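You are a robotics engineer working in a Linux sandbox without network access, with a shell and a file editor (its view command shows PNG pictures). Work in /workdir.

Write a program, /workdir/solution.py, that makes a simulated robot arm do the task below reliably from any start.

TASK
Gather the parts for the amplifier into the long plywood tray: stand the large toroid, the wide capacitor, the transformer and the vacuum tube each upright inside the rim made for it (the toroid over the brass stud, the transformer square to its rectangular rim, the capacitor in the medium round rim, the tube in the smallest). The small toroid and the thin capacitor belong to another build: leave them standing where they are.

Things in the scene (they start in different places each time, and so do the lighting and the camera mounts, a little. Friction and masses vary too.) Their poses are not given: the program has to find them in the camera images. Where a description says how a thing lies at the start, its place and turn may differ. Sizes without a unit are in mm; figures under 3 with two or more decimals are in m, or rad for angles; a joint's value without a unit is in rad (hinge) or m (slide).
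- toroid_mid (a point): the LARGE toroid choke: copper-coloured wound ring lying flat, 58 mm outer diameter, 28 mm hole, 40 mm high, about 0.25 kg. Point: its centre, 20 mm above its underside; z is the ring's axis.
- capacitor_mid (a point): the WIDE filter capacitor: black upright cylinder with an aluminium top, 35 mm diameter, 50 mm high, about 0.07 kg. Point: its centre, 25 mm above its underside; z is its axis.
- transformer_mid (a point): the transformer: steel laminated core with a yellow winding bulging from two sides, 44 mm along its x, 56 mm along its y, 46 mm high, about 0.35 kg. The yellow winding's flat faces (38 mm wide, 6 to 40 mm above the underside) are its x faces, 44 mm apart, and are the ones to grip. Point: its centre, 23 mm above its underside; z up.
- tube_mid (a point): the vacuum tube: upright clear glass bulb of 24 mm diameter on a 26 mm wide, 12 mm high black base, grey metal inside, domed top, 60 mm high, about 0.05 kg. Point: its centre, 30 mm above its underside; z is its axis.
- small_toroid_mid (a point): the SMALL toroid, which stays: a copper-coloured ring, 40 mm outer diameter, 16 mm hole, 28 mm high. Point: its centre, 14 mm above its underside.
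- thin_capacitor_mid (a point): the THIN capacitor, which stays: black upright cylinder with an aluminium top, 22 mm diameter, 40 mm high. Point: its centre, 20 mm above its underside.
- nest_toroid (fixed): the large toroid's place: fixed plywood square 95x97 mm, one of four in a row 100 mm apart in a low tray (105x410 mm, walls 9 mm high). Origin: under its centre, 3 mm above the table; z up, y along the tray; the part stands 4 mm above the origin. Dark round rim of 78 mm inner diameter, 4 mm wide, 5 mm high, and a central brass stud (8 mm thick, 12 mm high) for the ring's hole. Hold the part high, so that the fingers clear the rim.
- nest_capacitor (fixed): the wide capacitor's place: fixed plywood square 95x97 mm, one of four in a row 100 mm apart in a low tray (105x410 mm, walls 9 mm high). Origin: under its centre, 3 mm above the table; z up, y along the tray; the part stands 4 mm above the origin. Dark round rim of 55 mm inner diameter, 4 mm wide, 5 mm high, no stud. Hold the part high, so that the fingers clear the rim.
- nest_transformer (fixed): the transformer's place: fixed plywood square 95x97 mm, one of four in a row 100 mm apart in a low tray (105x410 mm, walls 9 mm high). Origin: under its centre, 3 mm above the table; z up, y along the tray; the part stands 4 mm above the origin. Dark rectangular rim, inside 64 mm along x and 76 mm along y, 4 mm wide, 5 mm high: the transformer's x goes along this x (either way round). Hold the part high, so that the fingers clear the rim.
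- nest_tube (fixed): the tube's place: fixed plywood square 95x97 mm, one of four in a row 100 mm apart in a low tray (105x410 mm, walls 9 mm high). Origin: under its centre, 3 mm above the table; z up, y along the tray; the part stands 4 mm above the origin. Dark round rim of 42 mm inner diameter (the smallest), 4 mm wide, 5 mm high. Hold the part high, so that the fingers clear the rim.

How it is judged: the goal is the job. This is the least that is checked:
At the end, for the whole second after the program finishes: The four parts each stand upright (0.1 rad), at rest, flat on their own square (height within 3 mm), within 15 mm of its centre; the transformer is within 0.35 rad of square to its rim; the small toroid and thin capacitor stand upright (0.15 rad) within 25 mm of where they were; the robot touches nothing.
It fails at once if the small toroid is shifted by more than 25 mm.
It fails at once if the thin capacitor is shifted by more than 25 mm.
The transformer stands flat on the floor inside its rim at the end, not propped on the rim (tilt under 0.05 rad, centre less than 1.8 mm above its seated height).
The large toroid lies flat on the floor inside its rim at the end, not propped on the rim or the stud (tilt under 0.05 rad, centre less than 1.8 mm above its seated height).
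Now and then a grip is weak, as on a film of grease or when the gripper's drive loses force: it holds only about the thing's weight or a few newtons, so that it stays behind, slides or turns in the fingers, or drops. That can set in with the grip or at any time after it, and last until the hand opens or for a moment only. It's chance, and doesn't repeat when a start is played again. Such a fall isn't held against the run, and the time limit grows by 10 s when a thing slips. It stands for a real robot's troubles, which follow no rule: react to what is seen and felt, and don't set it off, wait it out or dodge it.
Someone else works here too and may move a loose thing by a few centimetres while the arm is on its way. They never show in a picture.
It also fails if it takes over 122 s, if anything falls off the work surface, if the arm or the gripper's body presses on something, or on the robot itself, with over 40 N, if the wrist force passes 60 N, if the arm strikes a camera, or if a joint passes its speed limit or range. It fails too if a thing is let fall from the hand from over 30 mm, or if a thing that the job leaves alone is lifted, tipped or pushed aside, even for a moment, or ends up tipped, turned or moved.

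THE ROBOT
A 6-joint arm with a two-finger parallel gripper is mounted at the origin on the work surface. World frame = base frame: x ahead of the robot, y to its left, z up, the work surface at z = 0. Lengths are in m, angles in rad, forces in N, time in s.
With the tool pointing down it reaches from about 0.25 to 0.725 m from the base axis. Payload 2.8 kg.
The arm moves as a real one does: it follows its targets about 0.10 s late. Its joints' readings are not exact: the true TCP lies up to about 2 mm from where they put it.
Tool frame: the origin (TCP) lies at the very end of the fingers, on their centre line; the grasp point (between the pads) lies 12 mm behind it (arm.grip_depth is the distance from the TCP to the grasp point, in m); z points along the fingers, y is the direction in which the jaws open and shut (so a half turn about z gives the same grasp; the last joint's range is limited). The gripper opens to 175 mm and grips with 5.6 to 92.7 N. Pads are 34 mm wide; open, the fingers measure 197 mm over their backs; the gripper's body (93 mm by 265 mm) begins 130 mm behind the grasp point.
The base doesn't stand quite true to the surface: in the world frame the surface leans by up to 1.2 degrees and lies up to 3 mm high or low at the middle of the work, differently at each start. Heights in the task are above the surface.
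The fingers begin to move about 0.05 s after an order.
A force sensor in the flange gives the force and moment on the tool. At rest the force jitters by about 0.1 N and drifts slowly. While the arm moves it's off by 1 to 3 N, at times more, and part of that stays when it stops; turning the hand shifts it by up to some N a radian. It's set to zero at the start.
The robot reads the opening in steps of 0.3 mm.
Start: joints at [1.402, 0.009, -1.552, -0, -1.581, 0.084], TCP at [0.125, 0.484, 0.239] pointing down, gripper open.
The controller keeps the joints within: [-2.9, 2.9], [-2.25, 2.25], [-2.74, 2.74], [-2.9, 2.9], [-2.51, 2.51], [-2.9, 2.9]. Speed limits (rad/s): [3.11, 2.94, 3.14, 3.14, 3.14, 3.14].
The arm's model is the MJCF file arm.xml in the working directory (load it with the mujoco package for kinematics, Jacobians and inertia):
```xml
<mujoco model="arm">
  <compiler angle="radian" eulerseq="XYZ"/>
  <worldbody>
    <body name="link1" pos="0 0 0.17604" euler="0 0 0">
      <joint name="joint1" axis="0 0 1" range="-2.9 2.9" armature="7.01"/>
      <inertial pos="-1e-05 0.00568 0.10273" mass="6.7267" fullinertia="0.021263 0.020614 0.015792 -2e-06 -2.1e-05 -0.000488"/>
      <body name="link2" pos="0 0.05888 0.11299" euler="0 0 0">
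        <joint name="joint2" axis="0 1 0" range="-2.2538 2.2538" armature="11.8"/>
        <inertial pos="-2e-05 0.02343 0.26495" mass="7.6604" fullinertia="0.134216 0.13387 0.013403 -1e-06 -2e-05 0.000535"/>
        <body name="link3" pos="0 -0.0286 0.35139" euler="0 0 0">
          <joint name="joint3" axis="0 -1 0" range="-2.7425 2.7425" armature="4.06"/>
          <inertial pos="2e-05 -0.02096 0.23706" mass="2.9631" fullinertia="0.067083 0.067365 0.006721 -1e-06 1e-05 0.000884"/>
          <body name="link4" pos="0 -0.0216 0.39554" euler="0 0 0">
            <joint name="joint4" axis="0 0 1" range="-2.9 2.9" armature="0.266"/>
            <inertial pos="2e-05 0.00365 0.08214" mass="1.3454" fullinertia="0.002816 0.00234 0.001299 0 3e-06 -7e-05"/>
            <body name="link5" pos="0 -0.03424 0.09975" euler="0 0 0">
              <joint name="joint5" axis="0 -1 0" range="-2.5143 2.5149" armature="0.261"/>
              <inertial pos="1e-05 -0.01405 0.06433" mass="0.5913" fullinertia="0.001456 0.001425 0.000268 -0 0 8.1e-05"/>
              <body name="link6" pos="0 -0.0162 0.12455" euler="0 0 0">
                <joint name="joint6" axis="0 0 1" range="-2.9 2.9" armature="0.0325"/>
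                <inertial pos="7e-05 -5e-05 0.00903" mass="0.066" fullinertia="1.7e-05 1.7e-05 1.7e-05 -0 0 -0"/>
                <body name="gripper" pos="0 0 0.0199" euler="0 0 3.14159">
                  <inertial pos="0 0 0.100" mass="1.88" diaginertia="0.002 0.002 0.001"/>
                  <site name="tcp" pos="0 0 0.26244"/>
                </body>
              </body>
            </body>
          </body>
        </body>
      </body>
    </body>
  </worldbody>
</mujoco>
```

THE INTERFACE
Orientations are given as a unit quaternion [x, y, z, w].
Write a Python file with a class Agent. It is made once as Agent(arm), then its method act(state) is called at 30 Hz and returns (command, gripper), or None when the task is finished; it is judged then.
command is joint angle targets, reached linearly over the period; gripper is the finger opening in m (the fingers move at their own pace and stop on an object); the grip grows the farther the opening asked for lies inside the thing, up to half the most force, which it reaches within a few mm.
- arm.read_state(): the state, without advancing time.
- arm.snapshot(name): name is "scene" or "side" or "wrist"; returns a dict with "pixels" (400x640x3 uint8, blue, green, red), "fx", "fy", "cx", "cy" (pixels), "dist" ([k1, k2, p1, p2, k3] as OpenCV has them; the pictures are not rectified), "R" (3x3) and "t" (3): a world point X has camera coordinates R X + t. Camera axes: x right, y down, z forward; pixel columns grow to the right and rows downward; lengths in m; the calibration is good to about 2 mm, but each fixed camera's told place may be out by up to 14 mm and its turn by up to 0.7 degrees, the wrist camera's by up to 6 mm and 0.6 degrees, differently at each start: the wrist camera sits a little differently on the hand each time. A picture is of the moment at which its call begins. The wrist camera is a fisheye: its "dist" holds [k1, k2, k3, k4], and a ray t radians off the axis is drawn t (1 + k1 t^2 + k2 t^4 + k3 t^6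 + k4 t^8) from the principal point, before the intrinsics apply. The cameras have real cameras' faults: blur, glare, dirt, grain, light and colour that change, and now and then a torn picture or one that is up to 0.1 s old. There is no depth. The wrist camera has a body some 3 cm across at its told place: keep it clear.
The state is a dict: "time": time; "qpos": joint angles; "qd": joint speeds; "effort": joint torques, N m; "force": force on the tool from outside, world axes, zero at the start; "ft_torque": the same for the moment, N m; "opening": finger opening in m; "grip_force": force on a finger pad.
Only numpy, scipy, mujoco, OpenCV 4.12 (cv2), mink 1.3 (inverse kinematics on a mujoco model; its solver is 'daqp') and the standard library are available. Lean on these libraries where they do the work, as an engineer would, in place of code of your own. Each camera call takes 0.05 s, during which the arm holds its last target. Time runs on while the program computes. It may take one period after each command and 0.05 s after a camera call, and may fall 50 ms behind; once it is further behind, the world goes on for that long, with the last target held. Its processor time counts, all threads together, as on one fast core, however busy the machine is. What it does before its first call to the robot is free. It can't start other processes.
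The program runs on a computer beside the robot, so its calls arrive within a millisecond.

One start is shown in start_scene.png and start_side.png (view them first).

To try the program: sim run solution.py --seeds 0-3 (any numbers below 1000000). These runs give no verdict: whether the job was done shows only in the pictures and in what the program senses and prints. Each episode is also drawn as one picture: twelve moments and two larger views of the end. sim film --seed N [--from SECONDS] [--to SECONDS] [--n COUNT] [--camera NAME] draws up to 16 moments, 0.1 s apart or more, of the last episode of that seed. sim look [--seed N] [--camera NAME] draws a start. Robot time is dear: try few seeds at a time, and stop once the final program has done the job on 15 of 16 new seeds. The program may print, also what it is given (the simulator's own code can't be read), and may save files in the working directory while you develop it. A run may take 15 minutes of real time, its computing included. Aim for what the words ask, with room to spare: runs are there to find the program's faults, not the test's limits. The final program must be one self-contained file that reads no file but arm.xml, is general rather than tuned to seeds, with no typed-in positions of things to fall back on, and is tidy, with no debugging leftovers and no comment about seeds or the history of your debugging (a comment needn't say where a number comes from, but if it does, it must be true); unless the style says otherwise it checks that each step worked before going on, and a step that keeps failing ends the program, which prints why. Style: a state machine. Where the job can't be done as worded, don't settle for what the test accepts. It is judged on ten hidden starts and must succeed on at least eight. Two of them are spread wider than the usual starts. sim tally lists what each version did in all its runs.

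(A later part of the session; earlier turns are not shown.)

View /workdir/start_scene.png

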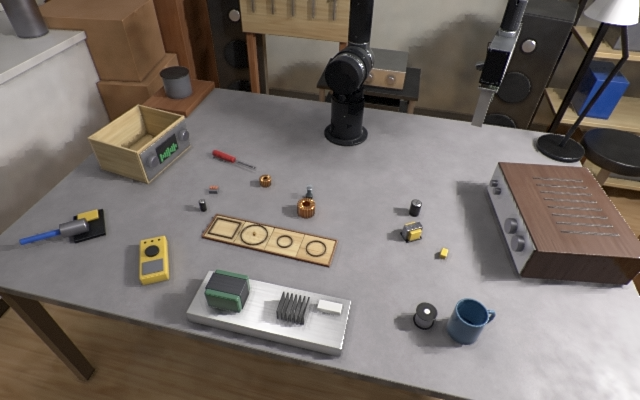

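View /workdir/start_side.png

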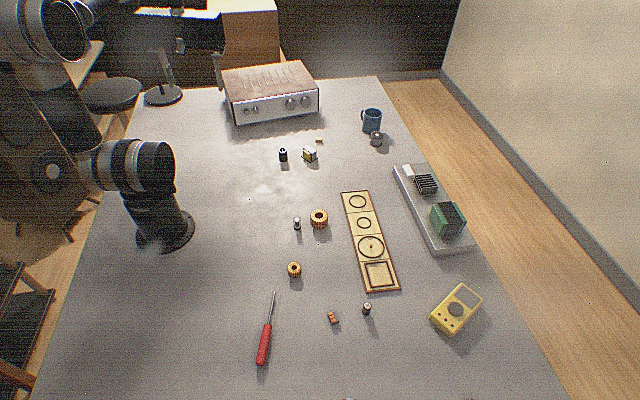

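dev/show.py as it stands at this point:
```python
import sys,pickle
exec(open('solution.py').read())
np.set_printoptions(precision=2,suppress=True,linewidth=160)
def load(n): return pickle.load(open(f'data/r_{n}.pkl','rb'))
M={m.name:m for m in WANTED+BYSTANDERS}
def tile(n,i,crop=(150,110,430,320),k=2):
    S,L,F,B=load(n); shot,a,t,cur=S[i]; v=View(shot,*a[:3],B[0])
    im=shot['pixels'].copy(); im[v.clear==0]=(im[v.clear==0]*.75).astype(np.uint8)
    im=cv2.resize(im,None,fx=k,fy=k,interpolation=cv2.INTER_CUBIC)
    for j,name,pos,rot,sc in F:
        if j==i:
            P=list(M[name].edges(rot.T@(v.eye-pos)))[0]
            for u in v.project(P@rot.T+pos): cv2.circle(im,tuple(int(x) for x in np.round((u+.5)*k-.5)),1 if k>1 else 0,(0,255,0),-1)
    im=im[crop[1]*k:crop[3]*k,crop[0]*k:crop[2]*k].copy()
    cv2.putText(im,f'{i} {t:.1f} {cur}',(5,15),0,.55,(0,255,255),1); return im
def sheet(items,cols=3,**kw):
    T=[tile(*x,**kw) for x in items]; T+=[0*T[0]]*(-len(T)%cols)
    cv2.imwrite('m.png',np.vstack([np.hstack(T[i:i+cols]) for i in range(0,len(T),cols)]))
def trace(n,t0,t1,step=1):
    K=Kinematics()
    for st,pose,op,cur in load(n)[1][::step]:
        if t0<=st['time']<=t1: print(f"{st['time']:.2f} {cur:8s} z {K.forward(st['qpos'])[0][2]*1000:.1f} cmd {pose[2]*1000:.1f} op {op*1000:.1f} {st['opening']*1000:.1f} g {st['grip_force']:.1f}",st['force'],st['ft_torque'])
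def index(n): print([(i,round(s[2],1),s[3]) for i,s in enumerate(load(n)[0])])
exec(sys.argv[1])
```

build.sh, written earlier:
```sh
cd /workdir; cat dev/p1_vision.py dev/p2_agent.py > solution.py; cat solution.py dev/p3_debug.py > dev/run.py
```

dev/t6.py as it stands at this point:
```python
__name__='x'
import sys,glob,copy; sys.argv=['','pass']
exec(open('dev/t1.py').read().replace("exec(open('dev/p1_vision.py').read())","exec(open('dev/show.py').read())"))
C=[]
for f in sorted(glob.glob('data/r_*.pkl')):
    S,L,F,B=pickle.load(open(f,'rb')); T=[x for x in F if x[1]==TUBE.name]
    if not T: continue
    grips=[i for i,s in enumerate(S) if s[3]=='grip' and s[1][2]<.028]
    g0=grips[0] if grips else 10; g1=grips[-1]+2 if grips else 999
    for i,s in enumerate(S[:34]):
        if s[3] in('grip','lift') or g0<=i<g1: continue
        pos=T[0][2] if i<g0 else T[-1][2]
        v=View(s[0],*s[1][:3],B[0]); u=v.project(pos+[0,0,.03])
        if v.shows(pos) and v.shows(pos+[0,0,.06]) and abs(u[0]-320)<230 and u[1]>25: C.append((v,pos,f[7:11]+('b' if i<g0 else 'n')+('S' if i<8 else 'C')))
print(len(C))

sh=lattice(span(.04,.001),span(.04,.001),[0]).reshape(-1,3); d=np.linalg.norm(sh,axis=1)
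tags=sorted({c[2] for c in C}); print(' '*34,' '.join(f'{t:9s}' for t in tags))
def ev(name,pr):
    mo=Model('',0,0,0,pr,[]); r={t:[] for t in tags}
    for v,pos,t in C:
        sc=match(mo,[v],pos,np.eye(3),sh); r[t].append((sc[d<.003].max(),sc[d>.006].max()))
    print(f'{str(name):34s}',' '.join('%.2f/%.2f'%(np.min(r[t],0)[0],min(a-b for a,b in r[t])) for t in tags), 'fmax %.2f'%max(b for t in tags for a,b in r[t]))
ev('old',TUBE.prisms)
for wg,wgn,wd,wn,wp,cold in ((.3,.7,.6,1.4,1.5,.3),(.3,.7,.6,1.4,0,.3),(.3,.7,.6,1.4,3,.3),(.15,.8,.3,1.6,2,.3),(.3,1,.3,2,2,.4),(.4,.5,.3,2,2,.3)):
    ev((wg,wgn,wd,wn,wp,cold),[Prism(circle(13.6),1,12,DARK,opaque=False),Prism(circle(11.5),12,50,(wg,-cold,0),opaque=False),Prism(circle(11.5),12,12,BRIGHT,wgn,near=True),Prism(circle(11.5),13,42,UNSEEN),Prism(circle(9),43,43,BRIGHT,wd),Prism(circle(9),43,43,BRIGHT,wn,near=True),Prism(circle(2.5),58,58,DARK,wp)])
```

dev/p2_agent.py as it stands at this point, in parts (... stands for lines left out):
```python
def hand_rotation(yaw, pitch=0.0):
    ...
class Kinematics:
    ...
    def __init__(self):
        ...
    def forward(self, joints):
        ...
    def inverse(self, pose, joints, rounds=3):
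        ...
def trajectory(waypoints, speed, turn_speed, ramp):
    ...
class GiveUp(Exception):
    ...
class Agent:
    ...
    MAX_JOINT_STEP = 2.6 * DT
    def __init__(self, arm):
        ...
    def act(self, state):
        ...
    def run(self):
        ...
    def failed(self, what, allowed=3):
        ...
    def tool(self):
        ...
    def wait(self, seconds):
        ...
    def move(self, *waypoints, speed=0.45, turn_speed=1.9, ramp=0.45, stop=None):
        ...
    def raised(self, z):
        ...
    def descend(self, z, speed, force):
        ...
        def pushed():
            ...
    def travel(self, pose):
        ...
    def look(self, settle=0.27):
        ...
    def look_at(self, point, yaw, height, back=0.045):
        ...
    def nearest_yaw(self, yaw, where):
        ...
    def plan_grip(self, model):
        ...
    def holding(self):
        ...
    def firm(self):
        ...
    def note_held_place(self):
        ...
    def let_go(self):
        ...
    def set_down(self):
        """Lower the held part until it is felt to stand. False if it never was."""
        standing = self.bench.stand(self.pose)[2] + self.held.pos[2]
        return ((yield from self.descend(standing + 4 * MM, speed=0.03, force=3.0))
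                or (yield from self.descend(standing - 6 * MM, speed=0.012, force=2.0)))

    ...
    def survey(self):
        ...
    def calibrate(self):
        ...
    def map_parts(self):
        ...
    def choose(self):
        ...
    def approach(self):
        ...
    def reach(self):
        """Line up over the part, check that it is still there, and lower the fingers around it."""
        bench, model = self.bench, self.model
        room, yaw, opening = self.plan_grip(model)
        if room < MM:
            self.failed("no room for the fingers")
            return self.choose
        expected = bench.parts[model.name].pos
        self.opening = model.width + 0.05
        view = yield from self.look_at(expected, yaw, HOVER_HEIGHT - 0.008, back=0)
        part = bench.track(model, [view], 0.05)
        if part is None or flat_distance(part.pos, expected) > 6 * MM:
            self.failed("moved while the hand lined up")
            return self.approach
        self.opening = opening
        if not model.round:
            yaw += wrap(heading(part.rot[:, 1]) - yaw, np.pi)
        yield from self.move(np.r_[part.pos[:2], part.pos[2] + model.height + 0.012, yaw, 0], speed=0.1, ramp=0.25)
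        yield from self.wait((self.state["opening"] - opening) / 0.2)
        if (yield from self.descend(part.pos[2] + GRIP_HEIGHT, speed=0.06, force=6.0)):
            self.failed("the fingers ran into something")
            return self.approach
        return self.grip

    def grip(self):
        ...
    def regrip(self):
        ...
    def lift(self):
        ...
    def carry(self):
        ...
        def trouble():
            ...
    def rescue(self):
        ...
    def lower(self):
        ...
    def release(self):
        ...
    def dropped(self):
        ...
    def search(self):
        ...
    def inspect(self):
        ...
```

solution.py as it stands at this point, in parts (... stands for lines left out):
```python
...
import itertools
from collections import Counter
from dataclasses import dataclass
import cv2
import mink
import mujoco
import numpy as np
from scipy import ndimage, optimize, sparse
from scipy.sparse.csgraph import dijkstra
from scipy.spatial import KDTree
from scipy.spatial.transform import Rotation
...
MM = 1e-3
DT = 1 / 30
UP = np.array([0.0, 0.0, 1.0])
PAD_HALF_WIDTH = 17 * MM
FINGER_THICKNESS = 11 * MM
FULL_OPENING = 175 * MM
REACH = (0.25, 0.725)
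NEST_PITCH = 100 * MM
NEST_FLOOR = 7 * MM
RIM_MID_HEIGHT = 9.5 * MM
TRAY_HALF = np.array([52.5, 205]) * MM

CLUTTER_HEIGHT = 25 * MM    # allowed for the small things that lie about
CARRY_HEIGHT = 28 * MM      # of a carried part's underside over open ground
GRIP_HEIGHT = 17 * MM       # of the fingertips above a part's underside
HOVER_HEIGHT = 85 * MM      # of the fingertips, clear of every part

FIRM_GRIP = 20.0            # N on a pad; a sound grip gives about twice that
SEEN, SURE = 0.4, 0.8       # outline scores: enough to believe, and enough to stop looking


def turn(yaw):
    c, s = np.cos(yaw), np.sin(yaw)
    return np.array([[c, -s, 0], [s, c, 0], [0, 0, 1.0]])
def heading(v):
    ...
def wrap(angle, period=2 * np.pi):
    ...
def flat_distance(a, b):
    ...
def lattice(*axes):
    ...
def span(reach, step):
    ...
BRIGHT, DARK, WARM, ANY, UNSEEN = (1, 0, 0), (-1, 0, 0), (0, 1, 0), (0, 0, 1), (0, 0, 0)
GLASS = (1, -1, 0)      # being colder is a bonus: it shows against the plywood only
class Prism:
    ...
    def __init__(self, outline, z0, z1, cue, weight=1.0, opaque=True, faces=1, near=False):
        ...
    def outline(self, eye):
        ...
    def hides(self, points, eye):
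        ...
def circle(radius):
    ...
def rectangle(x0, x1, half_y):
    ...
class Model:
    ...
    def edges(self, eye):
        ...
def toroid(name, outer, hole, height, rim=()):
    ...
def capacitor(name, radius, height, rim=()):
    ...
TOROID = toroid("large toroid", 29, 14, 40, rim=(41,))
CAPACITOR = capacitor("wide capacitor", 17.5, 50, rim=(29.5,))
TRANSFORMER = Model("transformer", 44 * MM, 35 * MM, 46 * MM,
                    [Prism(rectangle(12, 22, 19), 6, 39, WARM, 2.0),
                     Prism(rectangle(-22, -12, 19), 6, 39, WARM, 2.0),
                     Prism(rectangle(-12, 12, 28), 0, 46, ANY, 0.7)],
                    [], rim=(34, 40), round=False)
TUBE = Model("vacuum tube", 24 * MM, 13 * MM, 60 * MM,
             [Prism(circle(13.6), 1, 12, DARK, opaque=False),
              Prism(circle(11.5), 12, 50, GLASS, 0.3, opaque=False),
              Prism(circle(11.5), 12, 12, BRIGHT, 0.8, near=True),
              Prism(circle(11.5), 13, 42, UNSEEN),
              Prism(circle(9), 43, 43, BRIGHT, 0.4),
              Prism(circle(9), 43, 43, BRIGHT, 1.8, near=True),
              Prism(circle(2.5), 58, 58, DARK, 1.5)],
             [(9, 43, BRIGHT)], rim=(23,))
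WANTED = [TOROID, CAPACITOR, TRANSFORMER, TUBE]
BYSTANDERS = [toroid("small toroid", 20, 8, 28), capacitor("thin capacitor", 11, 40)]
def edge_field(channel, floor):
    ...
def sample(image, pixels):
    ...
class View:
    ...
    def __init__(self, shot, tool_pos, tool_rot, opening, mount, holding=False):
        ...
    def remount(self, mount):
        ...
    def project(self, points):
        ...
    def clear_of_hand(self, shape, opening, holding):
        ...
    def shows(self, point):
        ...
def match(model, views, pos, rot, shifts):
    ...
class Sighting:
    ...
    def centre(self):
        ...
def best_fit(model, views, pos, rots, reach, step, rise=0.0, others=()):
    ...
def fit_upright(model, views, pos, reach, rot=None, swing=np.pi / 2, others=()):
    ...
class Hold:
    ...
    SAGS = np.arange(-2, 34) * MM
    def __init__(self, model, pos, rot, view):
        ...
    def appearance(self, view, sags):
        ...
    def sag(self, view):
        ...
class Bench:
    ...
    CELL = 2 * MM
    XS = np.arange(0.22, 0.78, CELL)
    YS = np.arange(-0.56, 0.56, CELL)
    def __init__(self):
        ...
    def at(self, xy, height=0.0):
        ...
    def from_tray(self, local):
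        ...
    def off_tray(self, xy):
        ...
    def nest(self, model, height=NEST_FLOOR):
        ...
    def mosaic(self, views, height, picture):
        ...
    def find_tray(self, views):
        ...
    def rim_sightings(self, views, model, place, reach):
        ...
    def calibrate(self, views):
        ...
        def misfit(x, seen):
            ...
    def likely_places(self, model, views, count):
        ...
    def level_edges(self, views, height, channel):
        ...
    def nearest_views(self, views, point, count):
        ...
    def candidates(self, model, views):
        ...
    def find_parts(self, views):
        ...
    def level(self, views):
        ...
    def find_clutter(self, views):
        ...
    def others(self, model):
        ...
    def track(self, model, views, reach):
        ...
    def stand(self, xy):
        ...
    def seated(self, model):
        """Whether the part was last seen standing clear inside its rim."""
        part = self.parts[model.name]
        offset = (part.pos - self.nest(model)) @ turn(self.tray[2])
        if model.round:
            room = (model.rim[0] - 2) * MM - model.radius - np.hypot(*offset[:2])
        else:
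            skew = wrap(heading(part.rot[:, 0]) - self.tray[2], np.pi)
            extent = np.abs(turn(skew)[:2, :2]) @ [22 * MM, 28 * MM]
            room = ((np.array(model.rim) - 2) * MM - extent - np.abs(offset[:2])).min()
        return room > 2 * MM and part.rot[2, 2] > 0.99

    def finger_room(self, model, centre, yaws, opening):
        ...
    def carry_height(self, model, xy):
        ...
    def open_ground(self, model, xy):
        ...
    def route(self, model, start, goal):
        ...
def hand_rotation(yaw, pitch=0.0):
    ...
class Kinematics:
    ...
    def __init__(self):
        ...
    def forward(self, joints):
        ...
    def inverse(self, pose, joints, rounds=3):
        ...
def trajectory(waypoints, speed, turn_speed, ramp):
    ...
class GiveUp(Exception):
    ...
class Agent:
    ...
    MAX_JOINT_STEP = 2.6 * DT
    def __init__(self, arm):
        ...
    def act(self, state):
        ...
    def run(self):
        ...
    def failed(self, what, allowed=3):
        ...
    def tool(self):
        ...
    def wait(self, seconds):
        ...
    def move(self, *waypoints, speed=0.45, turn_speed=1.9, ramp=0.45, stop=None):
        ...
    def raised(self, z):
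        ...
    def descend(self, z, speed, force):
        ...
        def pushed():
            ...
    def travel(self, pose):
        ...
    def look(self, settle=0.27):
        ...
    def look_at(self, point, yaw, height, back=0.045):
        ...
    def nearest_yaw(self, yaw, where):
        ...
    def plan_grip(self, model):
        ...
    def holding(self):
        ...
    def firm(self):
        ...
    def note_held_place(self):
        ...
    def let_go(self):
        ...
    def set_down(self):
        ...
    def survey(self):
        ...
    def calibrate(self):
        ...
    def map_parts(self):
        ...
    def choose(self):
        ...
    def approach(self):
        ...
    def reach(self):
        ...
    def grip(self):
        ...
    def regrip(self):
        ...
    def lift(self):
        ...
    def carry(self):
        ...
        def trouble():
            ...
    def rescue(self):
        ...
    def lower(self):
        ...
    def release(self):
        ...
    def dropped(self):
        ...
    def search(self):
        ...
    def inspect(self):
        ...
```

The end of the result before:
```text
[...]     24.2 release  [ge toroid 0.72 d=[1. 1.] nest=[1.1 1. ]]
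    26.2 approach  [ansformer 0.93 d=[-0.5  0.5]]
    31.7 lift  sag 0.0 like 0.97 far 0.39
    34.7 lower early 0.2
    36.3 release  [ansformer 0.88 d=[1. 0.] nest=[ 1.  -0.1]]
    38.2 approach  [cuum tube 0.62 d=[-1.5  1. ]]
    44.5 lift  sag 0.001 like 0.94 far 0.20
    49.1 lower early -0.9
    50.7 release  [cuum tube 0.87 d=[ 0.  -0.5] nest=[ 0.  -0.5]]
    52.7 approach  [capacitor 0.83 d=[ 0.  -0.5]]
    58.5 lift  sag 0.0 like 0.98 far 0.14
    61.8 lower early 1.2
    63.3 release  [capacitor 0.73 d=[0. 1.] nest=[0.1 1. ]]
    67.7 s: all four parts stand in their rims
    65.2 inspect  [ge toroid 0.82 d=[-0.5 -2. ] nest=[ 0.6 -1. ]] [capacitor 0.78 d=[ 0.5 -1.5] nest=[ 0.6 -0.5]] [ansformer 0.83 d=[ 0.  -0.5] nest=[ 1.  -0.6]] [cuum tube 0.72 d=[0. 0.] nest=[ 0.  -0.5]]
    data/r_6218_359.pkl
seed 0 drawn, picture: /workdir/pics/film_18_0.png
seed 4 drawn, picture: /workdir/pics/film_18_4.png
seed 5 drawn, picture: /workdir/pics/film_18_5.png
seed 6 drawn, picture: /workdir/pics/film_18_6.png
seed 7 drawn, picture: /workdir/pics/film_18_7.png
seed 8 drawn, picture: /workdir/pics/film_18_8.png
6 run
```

```bash
cd /workdir; grep -E "^seed|choose|grip" log.txt; python dev/show.py "
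trace('6900_322',17.5,19.2);print();trace('6782_544',60.4,61.7,2);print();trace('6218_359',47.5,50.9,3)"
```

View /workdir/pics/film_18_0.png

```text
seed 0: ran (67.33 s, 2.06 s of it while the program computed)
    13.0 choose vacuum tube[ 0.02  -0.016  0.048]
    17.8 grip held [ 0.2388 -0.     16.6315] F 46.3 w 23.0
    25.6 choose transformer[ 0.111 -1.331  0.068]
    30.5 grip held [ 0.0276 -0.     16.6492] F 46.3 w 43.7
    37.4 choose wide capacitor[0.034 0.614 0.059]
    42.7 grip held [ 0.2276 -0.     16.5777] F 46.3 w 34.3
    50.0 choose large toroid[0.191 0.765 0.082]
    54.8 grip held [ 0.2439 -0.     16.5621] F 46.3 w 57.8
seed 4: ran (78.06 s, 1.81 s of it while the program computed)
    12.9 choose large toroid[ 0.038 -0.044  0.082]
    17.6 grip held [ 0.2553 -0.     16.6368] F 26.7 w 56.4
    21.9 choose large toroid[ 0.039 -0.042  0.082]
    26.1 grip held [ 0.2719  0.     16.6207] F 46.3 w 56.4
    32.8 choose transformer[ 0.103 -0.311  0.068]
    38.4 s: transformer: the grip is weak
    38.8 grip held [ 0.0464 -0.     16.6016] F 46.3 w 43.7
    45.9 choose wide capacitor[0.066 0.561 0.059]
    51.2 grip held [ 0.255  -0.     16.6333] F 46.4 w 34.3
    59.7 choose vacuum tube[0.286 0.772 0.048]
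    66.0 s: vacuum tube: the grip is weak
    66.4 grip held [ 0.2421 -0.     16.628 ] F 46.3 w 23.0
seed 5: ran (65.73 s, 1.76 s of it while the program computed)
    12.9 choose wide capacitor[ 0.042 -0.435  0.059]
    17.8 grip held [ 0.2564  0.     16.5983] F 46.3 w 34.3
    24.7 choose large toroid[0.032 0.232 0.082]
    29.4 grip held [ 0.2502 -0.     16.6786] F 46.3 w 56.7
    36.5 choose transformer[ 0.073 -0.491  0.068]
    41.0 grip held [ 0.1776 -0.     16.5844] F 46.2 w 44.0
    49.5 choose vacuum tube[ 0.091 -0.556  0.048]
    54.2 grip held [ 0.2532  0.     16.6436] F 46.3 w 23.0
seed 6: ran (66.18 s, 1.75 s of it while the program computed)
    12.8 choose large toroid[ 0.14  -0.334  0.082]
    17.5 grip held [ 0.2528 -0.     16.6171] F 46.3 w 58.0
    24.0 choose vacuum tube[0.124 0.046 0.048]
    28.6 grip held [ 0.2478 -0.     16.6285] F 46.3 w 23.0
    36.1 choose wide capacitor[ 0.026 -0.262  0.059]
    41.5 grip held [ 0.0968 -0.     16.6262] F 46.4 w 34.3
    48.6 choose transformer[0.09  1.121 0.068]
    53.4 grip held [ 0.2164  0.     16.5955] F 46.3 w 43.7
seed 7: ran (67.47 s, 1.82 s of it while the program computed)
    13.1 choose wide capacitor[ 0.034 -0.235  0.059]
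    18.7 s: wide capacitor: the grip is weak
    19.1 grip held [ 0.2401 -0.     16.6312] F 46.3 w 34.3
    26.2 choose vacuum tube[0.04  0.304 0.048]
    30.9 grip held [ 0.2396 -0.     16.685 ] F 46.3 w 23.0
    38.1 choose large toroid[ 0.147 -0.208  0.082]
    42.6 grip held [ 0.2777  0.     16.6244] F 46.3 w 58.0
    49.3 choose transformer[0.102 0.071 0.068]
    54.3 grip held [ 0.1257  0.     16.5738] F 46.3 w 43.7
seed 8: ran (69.04 s, 1.84 s of it while the program computed)
    12.9 choose large toroid[ 0.028 -1.145  0.082]
    18.1 grip held [ 0.2066 -0.     16.5639] F 46.3 w 58.0
    26.1 choose transformer[ 0.118 -0.101  0.068]
    30.9 grip held [ 0.2528 -0.     16.6269] F 46.3 w 43.7
    38.2 choose vacuum tube[0.027 1.372 0.048]
    43.8 grip held [ 0.1731  0.     16.5731] F 46.3 w 23.0
    52.6 choose wide capacitor[ 0.066 -0.808  0.059]
    57.8 grip held [ 0.238  -0.     16.6165] F 46.3 w 34.3
seed 0 drawn, picture: /workdir/pics/film_18_0.png
seed 4 drawn, picture: /workdir/pics/film_18_4.png
seed 5 drawn, picture: /workdir/pics/film_18_5.png
seed 6 drawn, picture: /workdir/pics/film_18_6.png
seed 7 drawn, picture: /workdir/pics/film_18_7.png
seed 8 drawn, picture: /workdir/pics/film_18_8.png
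17.52 reach    z 16.3 cmd 16.7 op 82.0 82.1 g 0.0 [1.49 3.68 0.17] [ 0.08 -0.06 -0.03]
17.56 grip     z 16.3 cmd 16.7 op 80.0 82.1 g 0.0 [1.73 3.7  0.37] [ 0.1  -0.04 -0.02]
17.59 grip     z 16.3 cmd 16.7 op 78.0 82.1 g 0.0 [1.54 3.84 0.45] [ 0.1  -0.04 -0.03]
17.62 grip     z 16.3 cmd 16.7 op 76.0 81.5 g 0.0 [1.42 3.65 0.18] [ 0.1  -0.03 -0.03]
17.66 grip     z 16.3 cmd 16.7 op 74.0 80.2 g 0.0 [1.73 3.97 0.42] [ 0.1  -0.04 -0.03]
17.69 grip     z 16.3 cmd 16.7 op 72.0 78.6 g 0.0 [1.83 3.76 0.18] [ 0.11 -0.05 -0.02]
17.73 grip     z 16.3 cmd 16.7 op 70.0 76.7 g 0.0 [1.35 3.88 0.12] [ 0.11 -0.04 -0.02]
17.76 grip     z 16.3 cmd 16.7 op 68.0 74.8 g 0.0 [1.77 3.76 0.34] [ 0.1  -0.06 -0.03]
17.79 grip     z 16.3 cmd 16.7 op 66.0 72.6 g 0.0 [1.62 3.93 0.07] [ 0.11 -0.05 -0.02]
17.82 grip     z 16.3 cmd 16.7 op 64.0 70.7 g 0.0 [1.62 3.92 0.62] [ 0.11 -0.04 -0.02]
17.86 grip     z 16.3 cmd 16.7 op 62.0 68.8 g 0.0 [1.41 3.72 0.43] [ 0.11 -0.04 -0.03]
17.89 grip     z 16.3 cmd 16.7 op 60.0 66.7 g 0.0 [1.58 3.95 0.31] [ 0.1  -0.04 -0.03]
17.93 grip     z 16.3 cmd 16.7 op 58.0 64.8 g 0.0 [1.52 3.78 0.6 ] [ 0.1  -0.04 -0.02]
17.96 grip     z 16.3 cmd 16.7 op 56.0 62.9 g 0.0 [1.74 3.88 0.24] [ 0.11 -0.04 -0.02]
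17.99 grip     z 16.3 cmd 16.7 op 54.0 60.8 g 0.0 [1.77 4.02 0.33] [ 0.11 -0.05 -0.02]
18.02 grip     z 16.3 cmd 16.7 op 52.0 58.9 g 0.0 [1.5  3.56 0.37] [ 0.1  -0.04 -0.03]
18.06 grip     z 16.3 cmd 16.7 op 50.0 56.7 g 0.1 [1.76 1.14 0.67] [-0.26 -0.08 -0.01]
18.09 grip     z 16.3 cmd 16.7 op 50.0 56.4 g 46.3 [ 1.64  4.17 -0.03] [ 0.16 -0.04 -0.03]
18.12 grip     z 16.3 cmd 16.7 op 50.0 56.4 g 46.3 [ 1.87  4.22 -0.09] [ 0.12 -0.05 -0.02]
18.16 grip     z 16.3 cmd 16.7 op 50.0 56.4 g 46.3 [ 1.54  4.24 -0.42] [ 0.13 -0.04 -0.02]
18.19 grip     z 16.3 cmd 16.7 op 50.0 56.4 g 46.3 [1.61 4.15 0.06] [ 0.13 -0.05 -0.03]
18.23 grip     z 16.3 cmd 16.7 op 50.0 56.4 g 46.3 [1.79 3.92 0.13] [ 0.13 -0.05 -0.03]
18.26 grip     z 16.3 cmd 16.7 op 50.0 56.4 g 46.3 [1.85 3.07 0.12] [-0.09 -0.02 -0.02]
18.29 lift     z 16.3 cmd 16.7 op 50.0 56.4 g 26.7 [1.41 3.19 0.1 ] [-0.15 -0.02 -0.03]
18.38 lift     z 16.3 cmd 16.7 op 50.0 56.4 g 22.5 [1.58 2.99 0.11] [-0.15 -0.03 -0.03]
18.41 lift     z 16.3 cmd 16.9 op 50.0 56.4 g 22.4 [1.59 2.96 0.35] [-0.14 -0.02 -0.03]
18.44 lift     z 16.3 cmd 17.3 op 50.0 56.4 g 22.4 [1.74 2.76 0.1 ] [-0.14 -0.02 -0.02]
18.48 lift     z 16.3 cmd 18.2 op 50.0 56.4 g 22.4 [1.59 3.46 0.03] [-0.15 -0.03 -0.02]
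18.51 lift     z 16.3 cmd 19.5 op 50.0 56.4 g 22.4 [1.91 2.95 0.2 ] [-0.14 -0.03 -0.03]
18.54 lift     z 16.3 cmd 21.3 op 50.0 56.4 g 22.4 [ 1.52  3.37 -0.13] [-0.17 -0.01 -0.03]
18.57 lift     z 16.5 cmd 23.6 op 50.0 56.4 g 22.4 [ 0.6   3.26 -2.4 ] [ 0.    0.05 -0.03]
18.61 lift     z 16.9 cmd 26.0 op 50.0 56.4 g 22.4 [ 1.77  3.31 -2.94] [ 0.09 -0.15 -0.02]
18.64 lift     z 17.9 cmd 28.7 op 50.0 56.4 g 22.4 [ 1.16  3.4  -3.73] [ 0.07 -0.07 -0.03]
18.68 lift     z 19.5 cmd 31.3 op 50.0 56.4 g 22.4 [-0.3   3.52 -3.7 ] [ 0.05  0.01 -0.02]
18.71 lift     z 21.8 cmd 34.0 op 50.0 56.4 g 22.4 [ 0.86  3.76 -3.6 ] [ 0.11  0.01 -0.03]
18.74 lift     z 24.6 cmd 36.5 op 50.0 56.4 g 22.4 [ 0.53  3.55 -3.09] [ 0.08  0.03 -0.03]
18.77 lift     z 27.7 cmd 38.8 op 50.0 56.4 g 22.4 [ 0.99  3.15 -2.88] [ 0.06  0.01 -0.03]
18.81 lift     z 30.9 cmd 40.8 op 50.0 56.4 g 22.4 [ 0.19  2.93 -3.29] [ 0.11  0.01 -0.04]
18.84 lift     z 34.0 cmd 42.3 op 50.0 56.4 g 22.4 [ 0.46  3.71 -2.83] [ 0.11  0.01 -0.03]
18.88 lift     z 36.9 cmd 43.3 op 50.0 56.2 g 22.4 [ 0.83  2.51 -1.  ] [ 0.03 -0.   -0.02]
18.91 lift     z 39.4 cmd 43.9 op 50.0 55.9 g 22.3 [ 0.28  3.08 -1.01] [ 0.02  0.03 -0.04]
18.94 dropped  z 41.5 cmd 43.9 op 50.0 54.0 g 3.0 [0.02 2.3  3.52] [-0.17  0.1  -0.04]
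18.98 dropped  z 43.1 cmd 43.9 op 50.0 52.1 g 0.0 [0.56 2.81 0.23] [ 0.05  0.   -0.04]
19.01 dropped  z 44.2 cmd 43.9 op 50.0 51.0 g 0.0 [1.32 3.22 0.49] [ 0.09 -0.04 -0.03]
19.04 dropped  z 44.7 cmd 43.9 op 50.0 50.5 g 0.0 [0.84 3.05 0.96] [ 0.09 -0.04 -0.02]
19.07 dropped  z 44.8 cmd 43.9 op 50.0 50.2 g 0.0 [ 0.64  3.56 -0.26] [ 0.1  -0.03 -0.03]
19.11 dropped  z 44.8 cmd 43.9 op 50.0 50.2 g 0.0 [ 0.7   3.06 -0.79] [ 0.09 -0.03 -0.02]
19.14 search   z 44.8 cmd 43.9 op 50.0 50.0 g 0.0 [ 0.69  3.32 -0.66] [ 0.11 -0.   -0.03]
19.18 search   z 44.8 cmd 44.1 op 50.0 50.0 g 0.0 [ 0.82  3.58 -0.61] [ 0.09 -0.02 -0.02]

60.42 carry    z 48.6 cmd 48.1 op 36.0 43.7 g 46.2 [-0.44  1.43 -4.2 ] [ 0.01 -0.04 -0.  ]
60.48 carry    z 48.9 cmd 48.1 op 36.0 43.7 g 46.2 [-0.64  0.32 -4.21] [ 0.   -0.01 -0.  ]
60.55 lower    z 49.0 cmd 48.1 op 36.0 43.7 g 46.2 [-0.28 -0.13 -4.64] [-0.02 -0.01  0.01]
60.62 lower    z 49.2 cmd 48.0 op 36.0 43.7 g 46.2 [-0.71  0.28 -4.62] [-0. -0.  0.]
60.68 lower    z 49.3 cmd 47.2 op 36.0 43.7 g 46.2 [-0.66  0.55 -4.09] [ 0.02 -0.01 -0.  ]
60.75 lower    z 48.8 cmd 45.6 op 36.0 43.7 g 46.2 [-0.59  0.85 -3.52] [ 0.01 -0.02  0.  ]
60.82 lower    z 48.0 cmd 43.6 op 36.0 43.7 g 46.2 [-0.1  -0.07 -3.88] [ 0.01 -0.01  0.  ]
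60.88 lower    z 46.8 cmd 41.6 op 36.0 43.7 g 46.2 [-0.72  0.31 -4.15] [-0.01  0.09 -0.  ]
60.95 lower    z 45.2 cmd 39.6 op 36.0 43.7 g 46.2 [ 0.88 -0.16 -3.28] [ 0.02 -0.07  0.  ]
61.02 lower    z 42.8 cmd 37.6 op 36.0 43.7 g 46.2 [-0.26  0.03 -3.77] [-0.   -0.03  0.02]
61.08 lower    z 40.2 cmd 35.6 op 36.0 43.7 g 46.2 [-0.82 -0.46 -3.4 ] [-0.01 -0.   -0.  ]
61.15 lower    z 37.7 cmd 33.6 op 36.0 43.7 g 46.2 [-0.53  0.06 -4.05] [0.   0.   0.01]
61.22 lower    z 35.5 cmd 32.0 op 36.0 43.7 g 46.2 [-0.87  1.05 -4.55] [ 0.02 -0.   -0.  ]
61.28 lower    z 33.5 cmd 31.2 op 36.0 43.7 g 46.2 [ 0.29  0.09 -3.67] [ 0.01 -0.03  0.  ]
61.35 lower    z 31.9 cmd 31.1 op 36.0 43.7 g 46.2 [ 0.66  0.09 -3.61] [ 0.02 -0.02 -0.01]
61.42 release  z 31.2 cmd 31.2 op 68.0 43.7 g 46.2 [-0.72 -0.27  1.46] [-0.05  0.17 -0.  ]
61.48 release  z 31.2 cmd 31.2 op 68.0 44.8 g 0.0 [1.01 0.48 1.05] [ 0.03 -0.03 -0.01]
61.55 release  z 31.2 cmd 31.2 op 68.0 55.9 g 0.0 [0.44 0.46 0.91] [ 0.   -0.01 -0.  ]
61.62 release  z 31.2 cmd 31.2 op 68.0 65.1 g 0.0 [0.32 0.54 0.58] [ 0.01  0.01 -0.01]
61.68 release  z 31.2 cmd 31.2 op 68.0 67.2 g 0.0 [0.1  0.17 0.37] [ 0.    0.   -0.01]

47.54 carry    z 53.6 cmd 52.1 op 16.0 23.0 g 46.3 [ 1.08 -0.   -0.43] [ 0.02 -0.06 -0.01]
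47.64 carry    z 53.6 cmd 48.1 op 16.0 23.0 g 46.3 [ 1.69  0.28 -0.45] [ 0.01 -0.06 -0.  ]
47.74 carry    z 50.8 cmd 45.4 op 16.0 23.0 g 46.3 [-1.06  1.26 -1.44] [-0.02  0.05 -0.  ]
47.84 carry    z 48.5 cmd 44.7 op 16.0 23.0 g 46.3 [ 0.98  0.6  -1.26] [-0.02  0.03  0.01]
47.94 carry    z 46.5 cmd 44.7 op 16.0 23.0 g 46.3 [ 0.65  1.38 -1.32] [-0.04  0.11 -0.01]
48.04 carry    z 46.4 cmd 44.7 op 16.0 23.0 g 46.3 [-0.26 -0.14 -1.43] [-0.02  0.03  0.01]
48.14 carry    z 46.5 cmd 44.6 op 16.0 23.0 g 46.3 [ 0.27  0.15 -0.62] [-0.03 -0.01 -0.  ]
48.24 carry    z 46.5 cmd 44.5 op 16.0 23.0 g 46.3 [ 0.13 -0.11  0.28] [-0.05  0.05  0.01]
48.34 carry    z 46.5 cmd 44.4 op 16.0 23.0 g 46.3 [ 0.03  0.23 -0.28] [-0.06  0.06 -0.01]
48.44 carry    z 46.5 cmd 44.2 op 16.0 23.0 g 46.3 [ 0.38 -1.09 -0.15] [-0.1   0.05  0.  ]
48.54 carry    z 46.4 cmd 44.0 op 16.0 23.0 g 46.3 [ 0.32 -0.73  1.44] [-0.13  0.03 -0.  ]
48.64 carry    z 45.9 cmd 43.9 op 16.0 23.0 g 46.3 [ 0.99 -0.96 -0.7 ] [-0.09 -0.08 -0.01]
48.74 carry    z 45.1 cmd 43.8 op 16.0 23.0 g 46.3 [ 1.46  0.24 -0.97] [-0.05 -0.14 -0.01]
48.84 carry    z 44.4 cmd 43.8 op 16.0 23.0 g 46.3 [ 0.74 -0.75 -0.64] [-0.02 -0.12  0.  ]
48.94 carry    z 44.3 cmd 43.8 op 16.0 23.0 g 46.3 [ 0.11  0.13 -0.79] [ 0.01 -0.03  0.  ]
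49.04 carry    z 44.6 cmd 43.8 op 16.0 23.0 g 46.3 [ 0.38  0.17 -0.58] [-0.    0.01  0.01]
49.14 lower    z 44.8 cmd 43.7 op 16.0 23.0 g 46.3 [ 0.12  0.12 -0.63] [ 0.01  0.   -0.  ]
49.24 lower    z 44.5 cmd 42.2 op 16.0 23.0 g 46.3 [-0.05 -0.15 -0.31] [-0.02 -0.01 -0.01]
49.34 lower    z 43.4 cmd 39.3 op 16.0 23.0 g 46.3 [ 0.48  0.81 -0.06] [-0.02  0.01 -0.01]
49.44 lower    z 41.5 cmd 36.3 op 16.0 23.0 g 46.3 [ 1.01  1.22 -0.76] [-0.01 -0.01 -0.  ]
49.54 lower    z 38.4 cmd 33.3 op 16.0 23.0 g 46.3 [ 1.03  0.24 -0.33] [-0.03 -0.    0.  ]
49.64 lower    z 34.6 cmd 30.3 op 16.0 23.0 g 46.3 [ 1.67  0.21 -0.81] [-0.02  0.01  0.01]
49.74 lower    z 31.2 cmd 27.7 op 16.0 23.0 g 46.3 [ 0.98  0.26 -0.72] [-0.01  0.02 -0.  ]
49.84 lower    z 28.4 cmd 26.8 op 16.0 23.0 g 46.3 [ 0.57 -0.04 -0.17] [-0.01  0.   -0.01]
49.94 lower    z 26.8 cmd 26.8 op 16.0 23.0 g 46.3 [ 0.01  0.06 -1.06] [-0.01  0.01 -0.01]
50.04 lower    z 26.7 cmd 26.8 op 16.0 23.0 g 46.3 [ 0.41 -0.18 -0.5 ] [-0.01 -0.    0.01]
50.14 lower    z 26.7 cmd 26.7 op 16.0 23.0 g 46.3 [ 0.84 -0.04 -0.34] [-0.02  0.   -0.01]
50.24 lower    z 26.7 cmd 26.1 op 16.0 23.0 g 46.3 [ 0.31  0.05 -0.49] [-0.01  0.01 -0.  ]
50.34 lower    z 26.5 cmd 25.0 op 16.0 23.0 g 46.3 [ 0.13  0.39 -0.29] [-0.   -0.01 -0.  ]
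50.44 lower    z 25.7 cmd 23.8 op 16.0 23.0 g 46.3 [ 0.72 -0.15  0.29] [-0.02 -0.    0.  ]
50.54 lower    z 24.3 cmd 22.6 op 16.0 23.0 g 46.3 [0.55 0.23 0.21] [-0.02  0.01  0.01]
50.64 lower    z 22.9 cmd 21.4 op 16.0 23.0 g 46.3 [ 1.14 -0.14 -0.18] [-0.01  0.    0.01]
50.74 release  z 21.9 cmd 21.9 op 48.0 23.0 g 46.4 [-0.56  2.21 11.79] [0.41 0.46 0.  ]
50.84 release  z 21.7 cmd 21.9 op 48.0 28.4 g 0.0 [1.3  0.11 0.47] [-0.03 -0.03  0.01]
```

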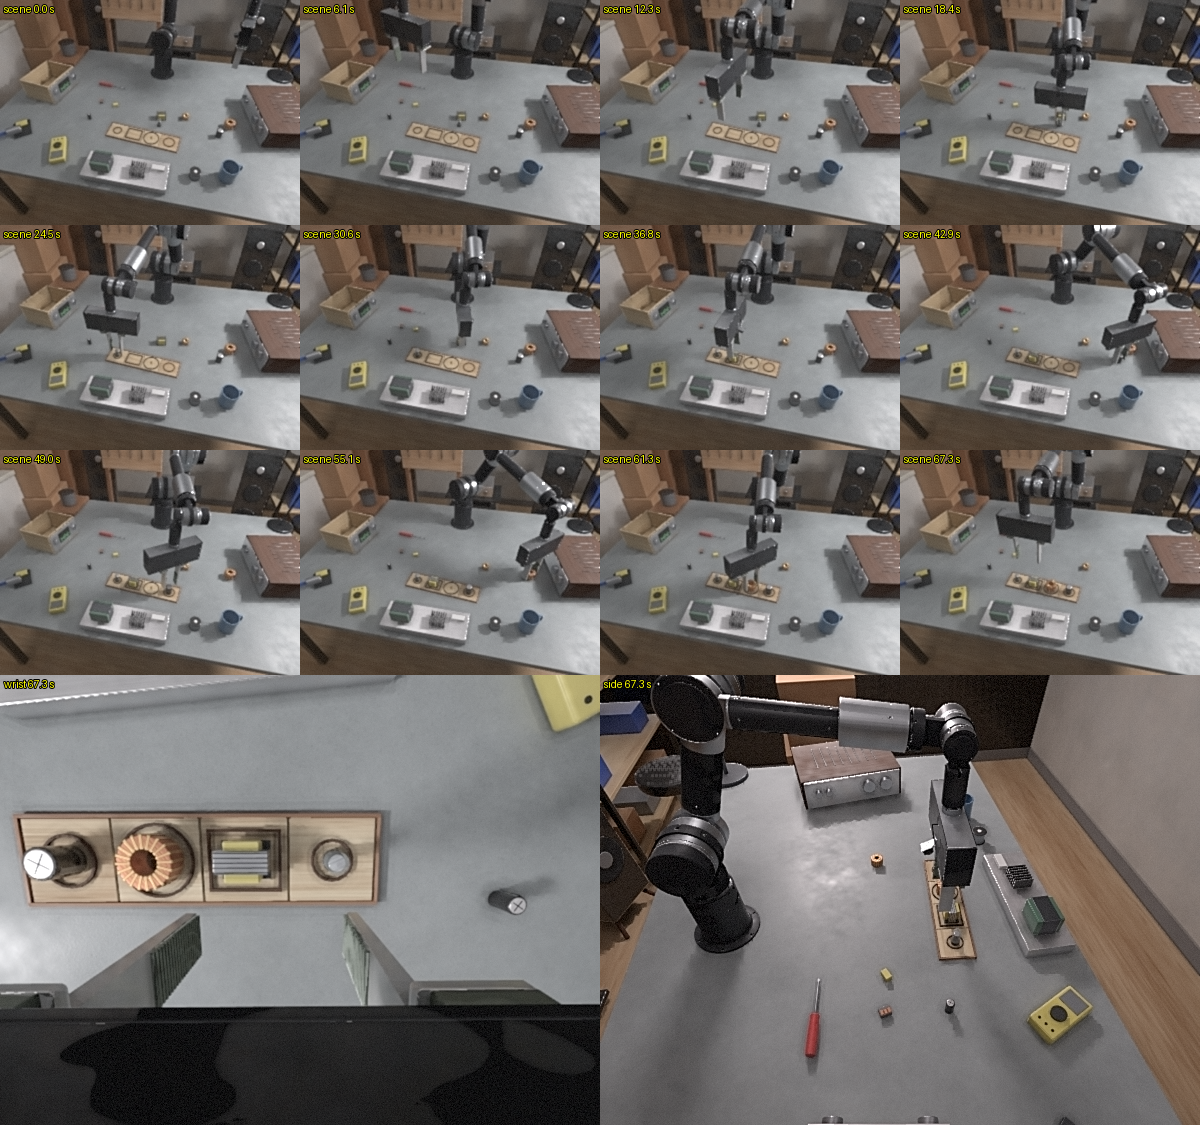

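```bash
cd /workdir; python - <<'E'
s=open('dev/p1_vision.py').read()
def rep(a,b):
    global s
    assert a in s,a
    s=s.replace(a,b)
rep("FIRM_GRIP = 20.0            # N on a pad; a sound grip gives about twice that","FIRM_GRIP = 40.0            # N on a pad; a sound grip gives 46")
rep("return room > 2 * MM and","return room > 4.5 * MM - 1 * MM * (model is TUBE) and")
open('dev/p1_vision.py','w').write(s)
s=open('dev/p2_agent.py').read()
a=s.index("        expected = bench.parts[model.name].pos"); b=s.index("            self.failed(\"the fingers ran into")
s=s[:a]+'''        expected = bench.parts[model.name].pos
        self.opening = opening
        yield from self.travel(np.r_[bench.at(expected, HOVER_HEIGHT - 0.005), yaw, 0])
        while self.state["opening"] > opening + 2 * MM:
            yield
        yield from self.move(self.raised(expected[2] + model.height + 0.012), speed=0.1, ramp=0.25)
        part = bench.track(model, [(yield from self.look())], 0.05)
        if part is None or flat_distance(part.pos, expected) > 5 * MM:
            self.failed("moved while the hand lined up")
            return self.approach
        if not model.round:
            yaw += wrap(heading(part.rot[:, 1]) - yaw, np.pi)
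        yield from self.move(np.r_[part.pos[:2], self.pose[2], yaw, 0], speed=0.05, ramp=0.1)
        if (yield from self.descend(part.pos[2] + GRIP_HEIGHT, speed=0.045, force=6.0)):
'''+s[b:]
rep("standing + 4 * MM, speed=0.03,","standing + 5 * MM, speed=0.028,")
open('dev/p2_agent.py','w').write(s)
E
cat > dev/p4_inject.py <<'E'
_B=Agent
class Agent(_B):
    "forces one mid-carry drop of the tube and one of the capacitor"
    done=set(); n=0
    def plan_grip(s,m):
        r=super().plan_grip(m)
        return (r[0]-1*(m not in (TUBE,CAPACITOR) and s.cur=='choose'),)+r[1:]
    def act(s,st):
        if s.cur=='choose' and s.bench.seated(TUBE) and s.bench.seated(CAPACITOR): s.machine=iter(())
        r=super().act(st)
        if r and s.cur=='carry' and s.model.name not in s.done:
            s.n+=1
            if flat_distance(s.pose,s.way[0])>FRAC*flat_distance(s.way[0],s.way[-1]):
                s.done.add(s.model.name); s.until=st['time']+.35; print('INJECT',st['time'],s.pose)
        if r and st['time']<getattr(s,'until',0): return r[0],s.model.width+.001
        return r
FRAC=.5
E
echo 'cat dev/run.py dev/p4_inject.py > dev/inj.py' >> dev/build.sh
sh dev/build.sh; sim run dev/inj.py --seeds 1,5,7 | tee log.txt | grep -v -E " (choose|grip) "
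```

```text
seed 1: ran (71.59 s, 2.04 s of it while the program computed)
  peaks (forces smoothed over 0.04 s; joint_speed as a share of its limit): {'wrist_N': 25.84, 'joint_speed': 0.71}
  printed:
    11.4 map_parts mount [ 0.0013 -0.0003  0.0004  0.0048 -0.004  -0.003 ] plane [ 0.0014 -0.0185 -0.0019] tray [ 0.6596 -0.0704  0.0874] {'large tor': ([0.446, 0.323], 1.01), 'wide capa': ([0.483, -0.006], 0.85), 'transform': ([0.523, -0.16], 0.89), 'vacuum tu': ([0.399, -0.145], 0.71), 'small tor': ([0.45, 0.411], 1.02), 'thin capa': ([0.436, -0.332], 0.67)}
    12.9 approach  [capacitor 0.82 d=[ 1.5 -0.5]] [ansformer 0.90 d=[2.5 0. ]] [cuum tube 0.83 d=[ 1.5 -0.5]]
    14.9 reach  [capacitor 0.81 d=[0. 0.]]
    18.8 lift  sag 0.0 like 0.97 far 0.24
    INJECT 20.4167 [ 0.5695 -0.0225  0.0449 -0.0144  0.    ]
    22.4 lift  sag 0.0 like 0.80 far 0.13
    24.4 lower early 5.0
    27.6 s: wide capacitor: not yet in its rim
    25.8 release  [capacitor 0.61 d=[7.5 0.5] nest=[7.8 0.5]]
    27.6 approach  [capacitor 0.70 d=[0. 0.] nest=[7.8 0.5]]
    29.0 reach  [capacitor 0.70 d=[-1.5  0.5] nest=[6.3 1. ]]
    32.8 lift  sag 0.0 like 0.95 far 0.28
    34.3 lower early -0.1
    37.9 s: wide capacitor: not yet in its rim
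    36.0 release  [capacitor 0.70 d=[10. -1.] nest=[10. -1.]]
    38.0 approach  [capacitor 0.72 d=[0.  0.5] nest=[10.  -0.5]]
    39.3 reach  [capacitor 0.65 d=[-0.5 -0.5] nest=[ 9.5 -1. ]]
    43.1 lift  sag 0.0 like 0.98 far 0.31
    44.7 lower early -0.1
    46.4 release  [capacitor 0.86 d=[-0.5  0. ] nest=[-0.5  0.1]]
    48.3 approach  [cuum tube 0.66 d=[ 0.  -0.5]] [ansformer 0.77 d=[ 0.  -0.5]] [capacitor 0.75 d=[1.5 0. ]]
    50.3 reach  [cuum tube 0.71 d=[0.5 0.5]]
    54.4 lift  sag 0.0 like 0.97 far 0.03
    INJECT 56.4917 [ 0.466   0.0119  0.0468 -0.3496  0.    ]
    60.0 lift  sag 0.0 like 0.95 far 0.09
    64.5 lift  sag 0.0 like 0.95 far 0.12
    66.7 lower early -0.0
    68.4 release  [cuum tube 0.74 d=[-1.5  0.5] nest=[-1.4  0.4]]
    data/r_6595_703.pkl
seed 5: ran (48.32 s, 1.87 s of it while the program computed)
  peaks (forces smoothed over 0.04 s; joint_speed as a share of its limit): {'wrist_N': 38.39, 'joint_speed': 0.64}
  printed:
    11.5 map_parts mount [ 0.0058  0.001   0.0079 -0.0006  0.0016 -0.0025] plane [-0.002  -0.0022  0.0164] tray [ 0.677  -0.0316 -0.0435] {'large tor': ([0.425, 0.101], 1.0), 'wide capa': ([0.545, -0.253], 0.91), 'transform': ([0.647, 0.259], 0.87), 'vacuum tu': ([0.436, -0.271], 0.63), 'small tor': ([0.411, 0.377], 1.0), 'thin capa': ([0.452, -0.018], 0.77)}
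    13.0 approach  [capacitor 0.92 d=[ 1.  -0.5]] [cuum tube 0.66 d=[1. 0.]]
    15.3 reach  [capacitor 0.89 d=[0.  0.5]]
    19.1 lift  sag 0.0 like 0.96 far 0.14
    INJECT 20.8667 [ 0.5877 -0.1486  0.04   -0.435   0.    ]
    24.4 lift  sag 0.0 like 0.94 far 0.16
    26.6 lower early 0.1
    28.3 release  [capacitor 0.81 d=[-1.  0.] nest=[-1. -0.]]
    30.2 approach  [cuum tube 0.63 d=[ 0. -1.]]
    32.2 reach  [cuum tube 0.65 d=[0.5 0.5]]
    36.2 lift  sag 0.0 like 0.97 far 0.31
    INJECT 38.3333 [ 0.5322 -0.1037  0.041  -0.5576  0.    ]
    40.8 lift  sag 0.0 like 0.97 far 0.36
    43.4 lower early 0.1
    45.1 release  [cuum tube 0.70 d=[-1.  0.] nest=[-1.  0.]]
    data/r_6769_316.pkl
seed 7: ran (46.91 s, 1.88 s of it while the program computed)
  peaks (forces smoothed over 0.04 s; joint_speed as a share of its limit): {'wrist_N': 31.9, 'joint_speed': 0.64}
  printed:
    11.6 map_parts mount [-0.0014  0.0039 -0.0018  0.003  -0.0025  0.0002] plane [0.0005 0.0024 0.0128] tray [ 0.6782  0.0544 -0.056 ] {'large tor': ([0.483, -0.102], 1.02), 'wide capa': ([0.556, -0.133], 0.93), 'transform': ([0.464, -0.458], 0.91), 'vacuum tu': ([0.432, 0.136], 0.53), 'small tor': ([0.548, -0.313], 1.02), 'thin capa': ([0.492, 0.369], 0.64)}
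    13.2 approach  [capacitor 0.85 d=[1. 0.]] [ge toroid 0.99 d=[0.5 0.5]] [ll toroid 1.02 d=[1.  0.5]]
    15.4 reach  [capacitor 0.87 d=[-0.5  0. ]]
    19.2 lift  sag 0.0 like 0.97 far 0.10
    INJECT 21.1417 [ 0.5996 -0.005   0.0454 -0.2346  0.    ]
    23.6 lift  sag 0.0 like 0.98 far 0.13
    25.9 lower early 0.8
    27.6 release  [capacitor 0.77 d=[-1.  0.] nest=[-1. -0.]]
    29.5 approach  [cuum tube 0.62 d=[ 0.  -0.5]]
    31.4 reach  [cuum tube 0.53 d=[0.  0.5]]
    35.4 lift  sag 0.0 like 0.97 far 0.31
    INJECT 37.325 [0.5534 0.057  0.0461 0.3032 0.    ]
    39.7 lift  sag 0.0 like 0.97 far 0.26
    42.0 lower early 0.4
    43.7 release  [cuum tube 0.73 d=[2.  0.5] nest=[2.  0.5]]
    data/r_6782_544.pkl
seed 1 drawn, picture: /workdir/pics/film_21_1.png
seed 5 drawn, picture: /workdir/pics/film_21_5.png
seed 7 drawn, picture: /workdir/pics/film_21_7.png
3 run
```

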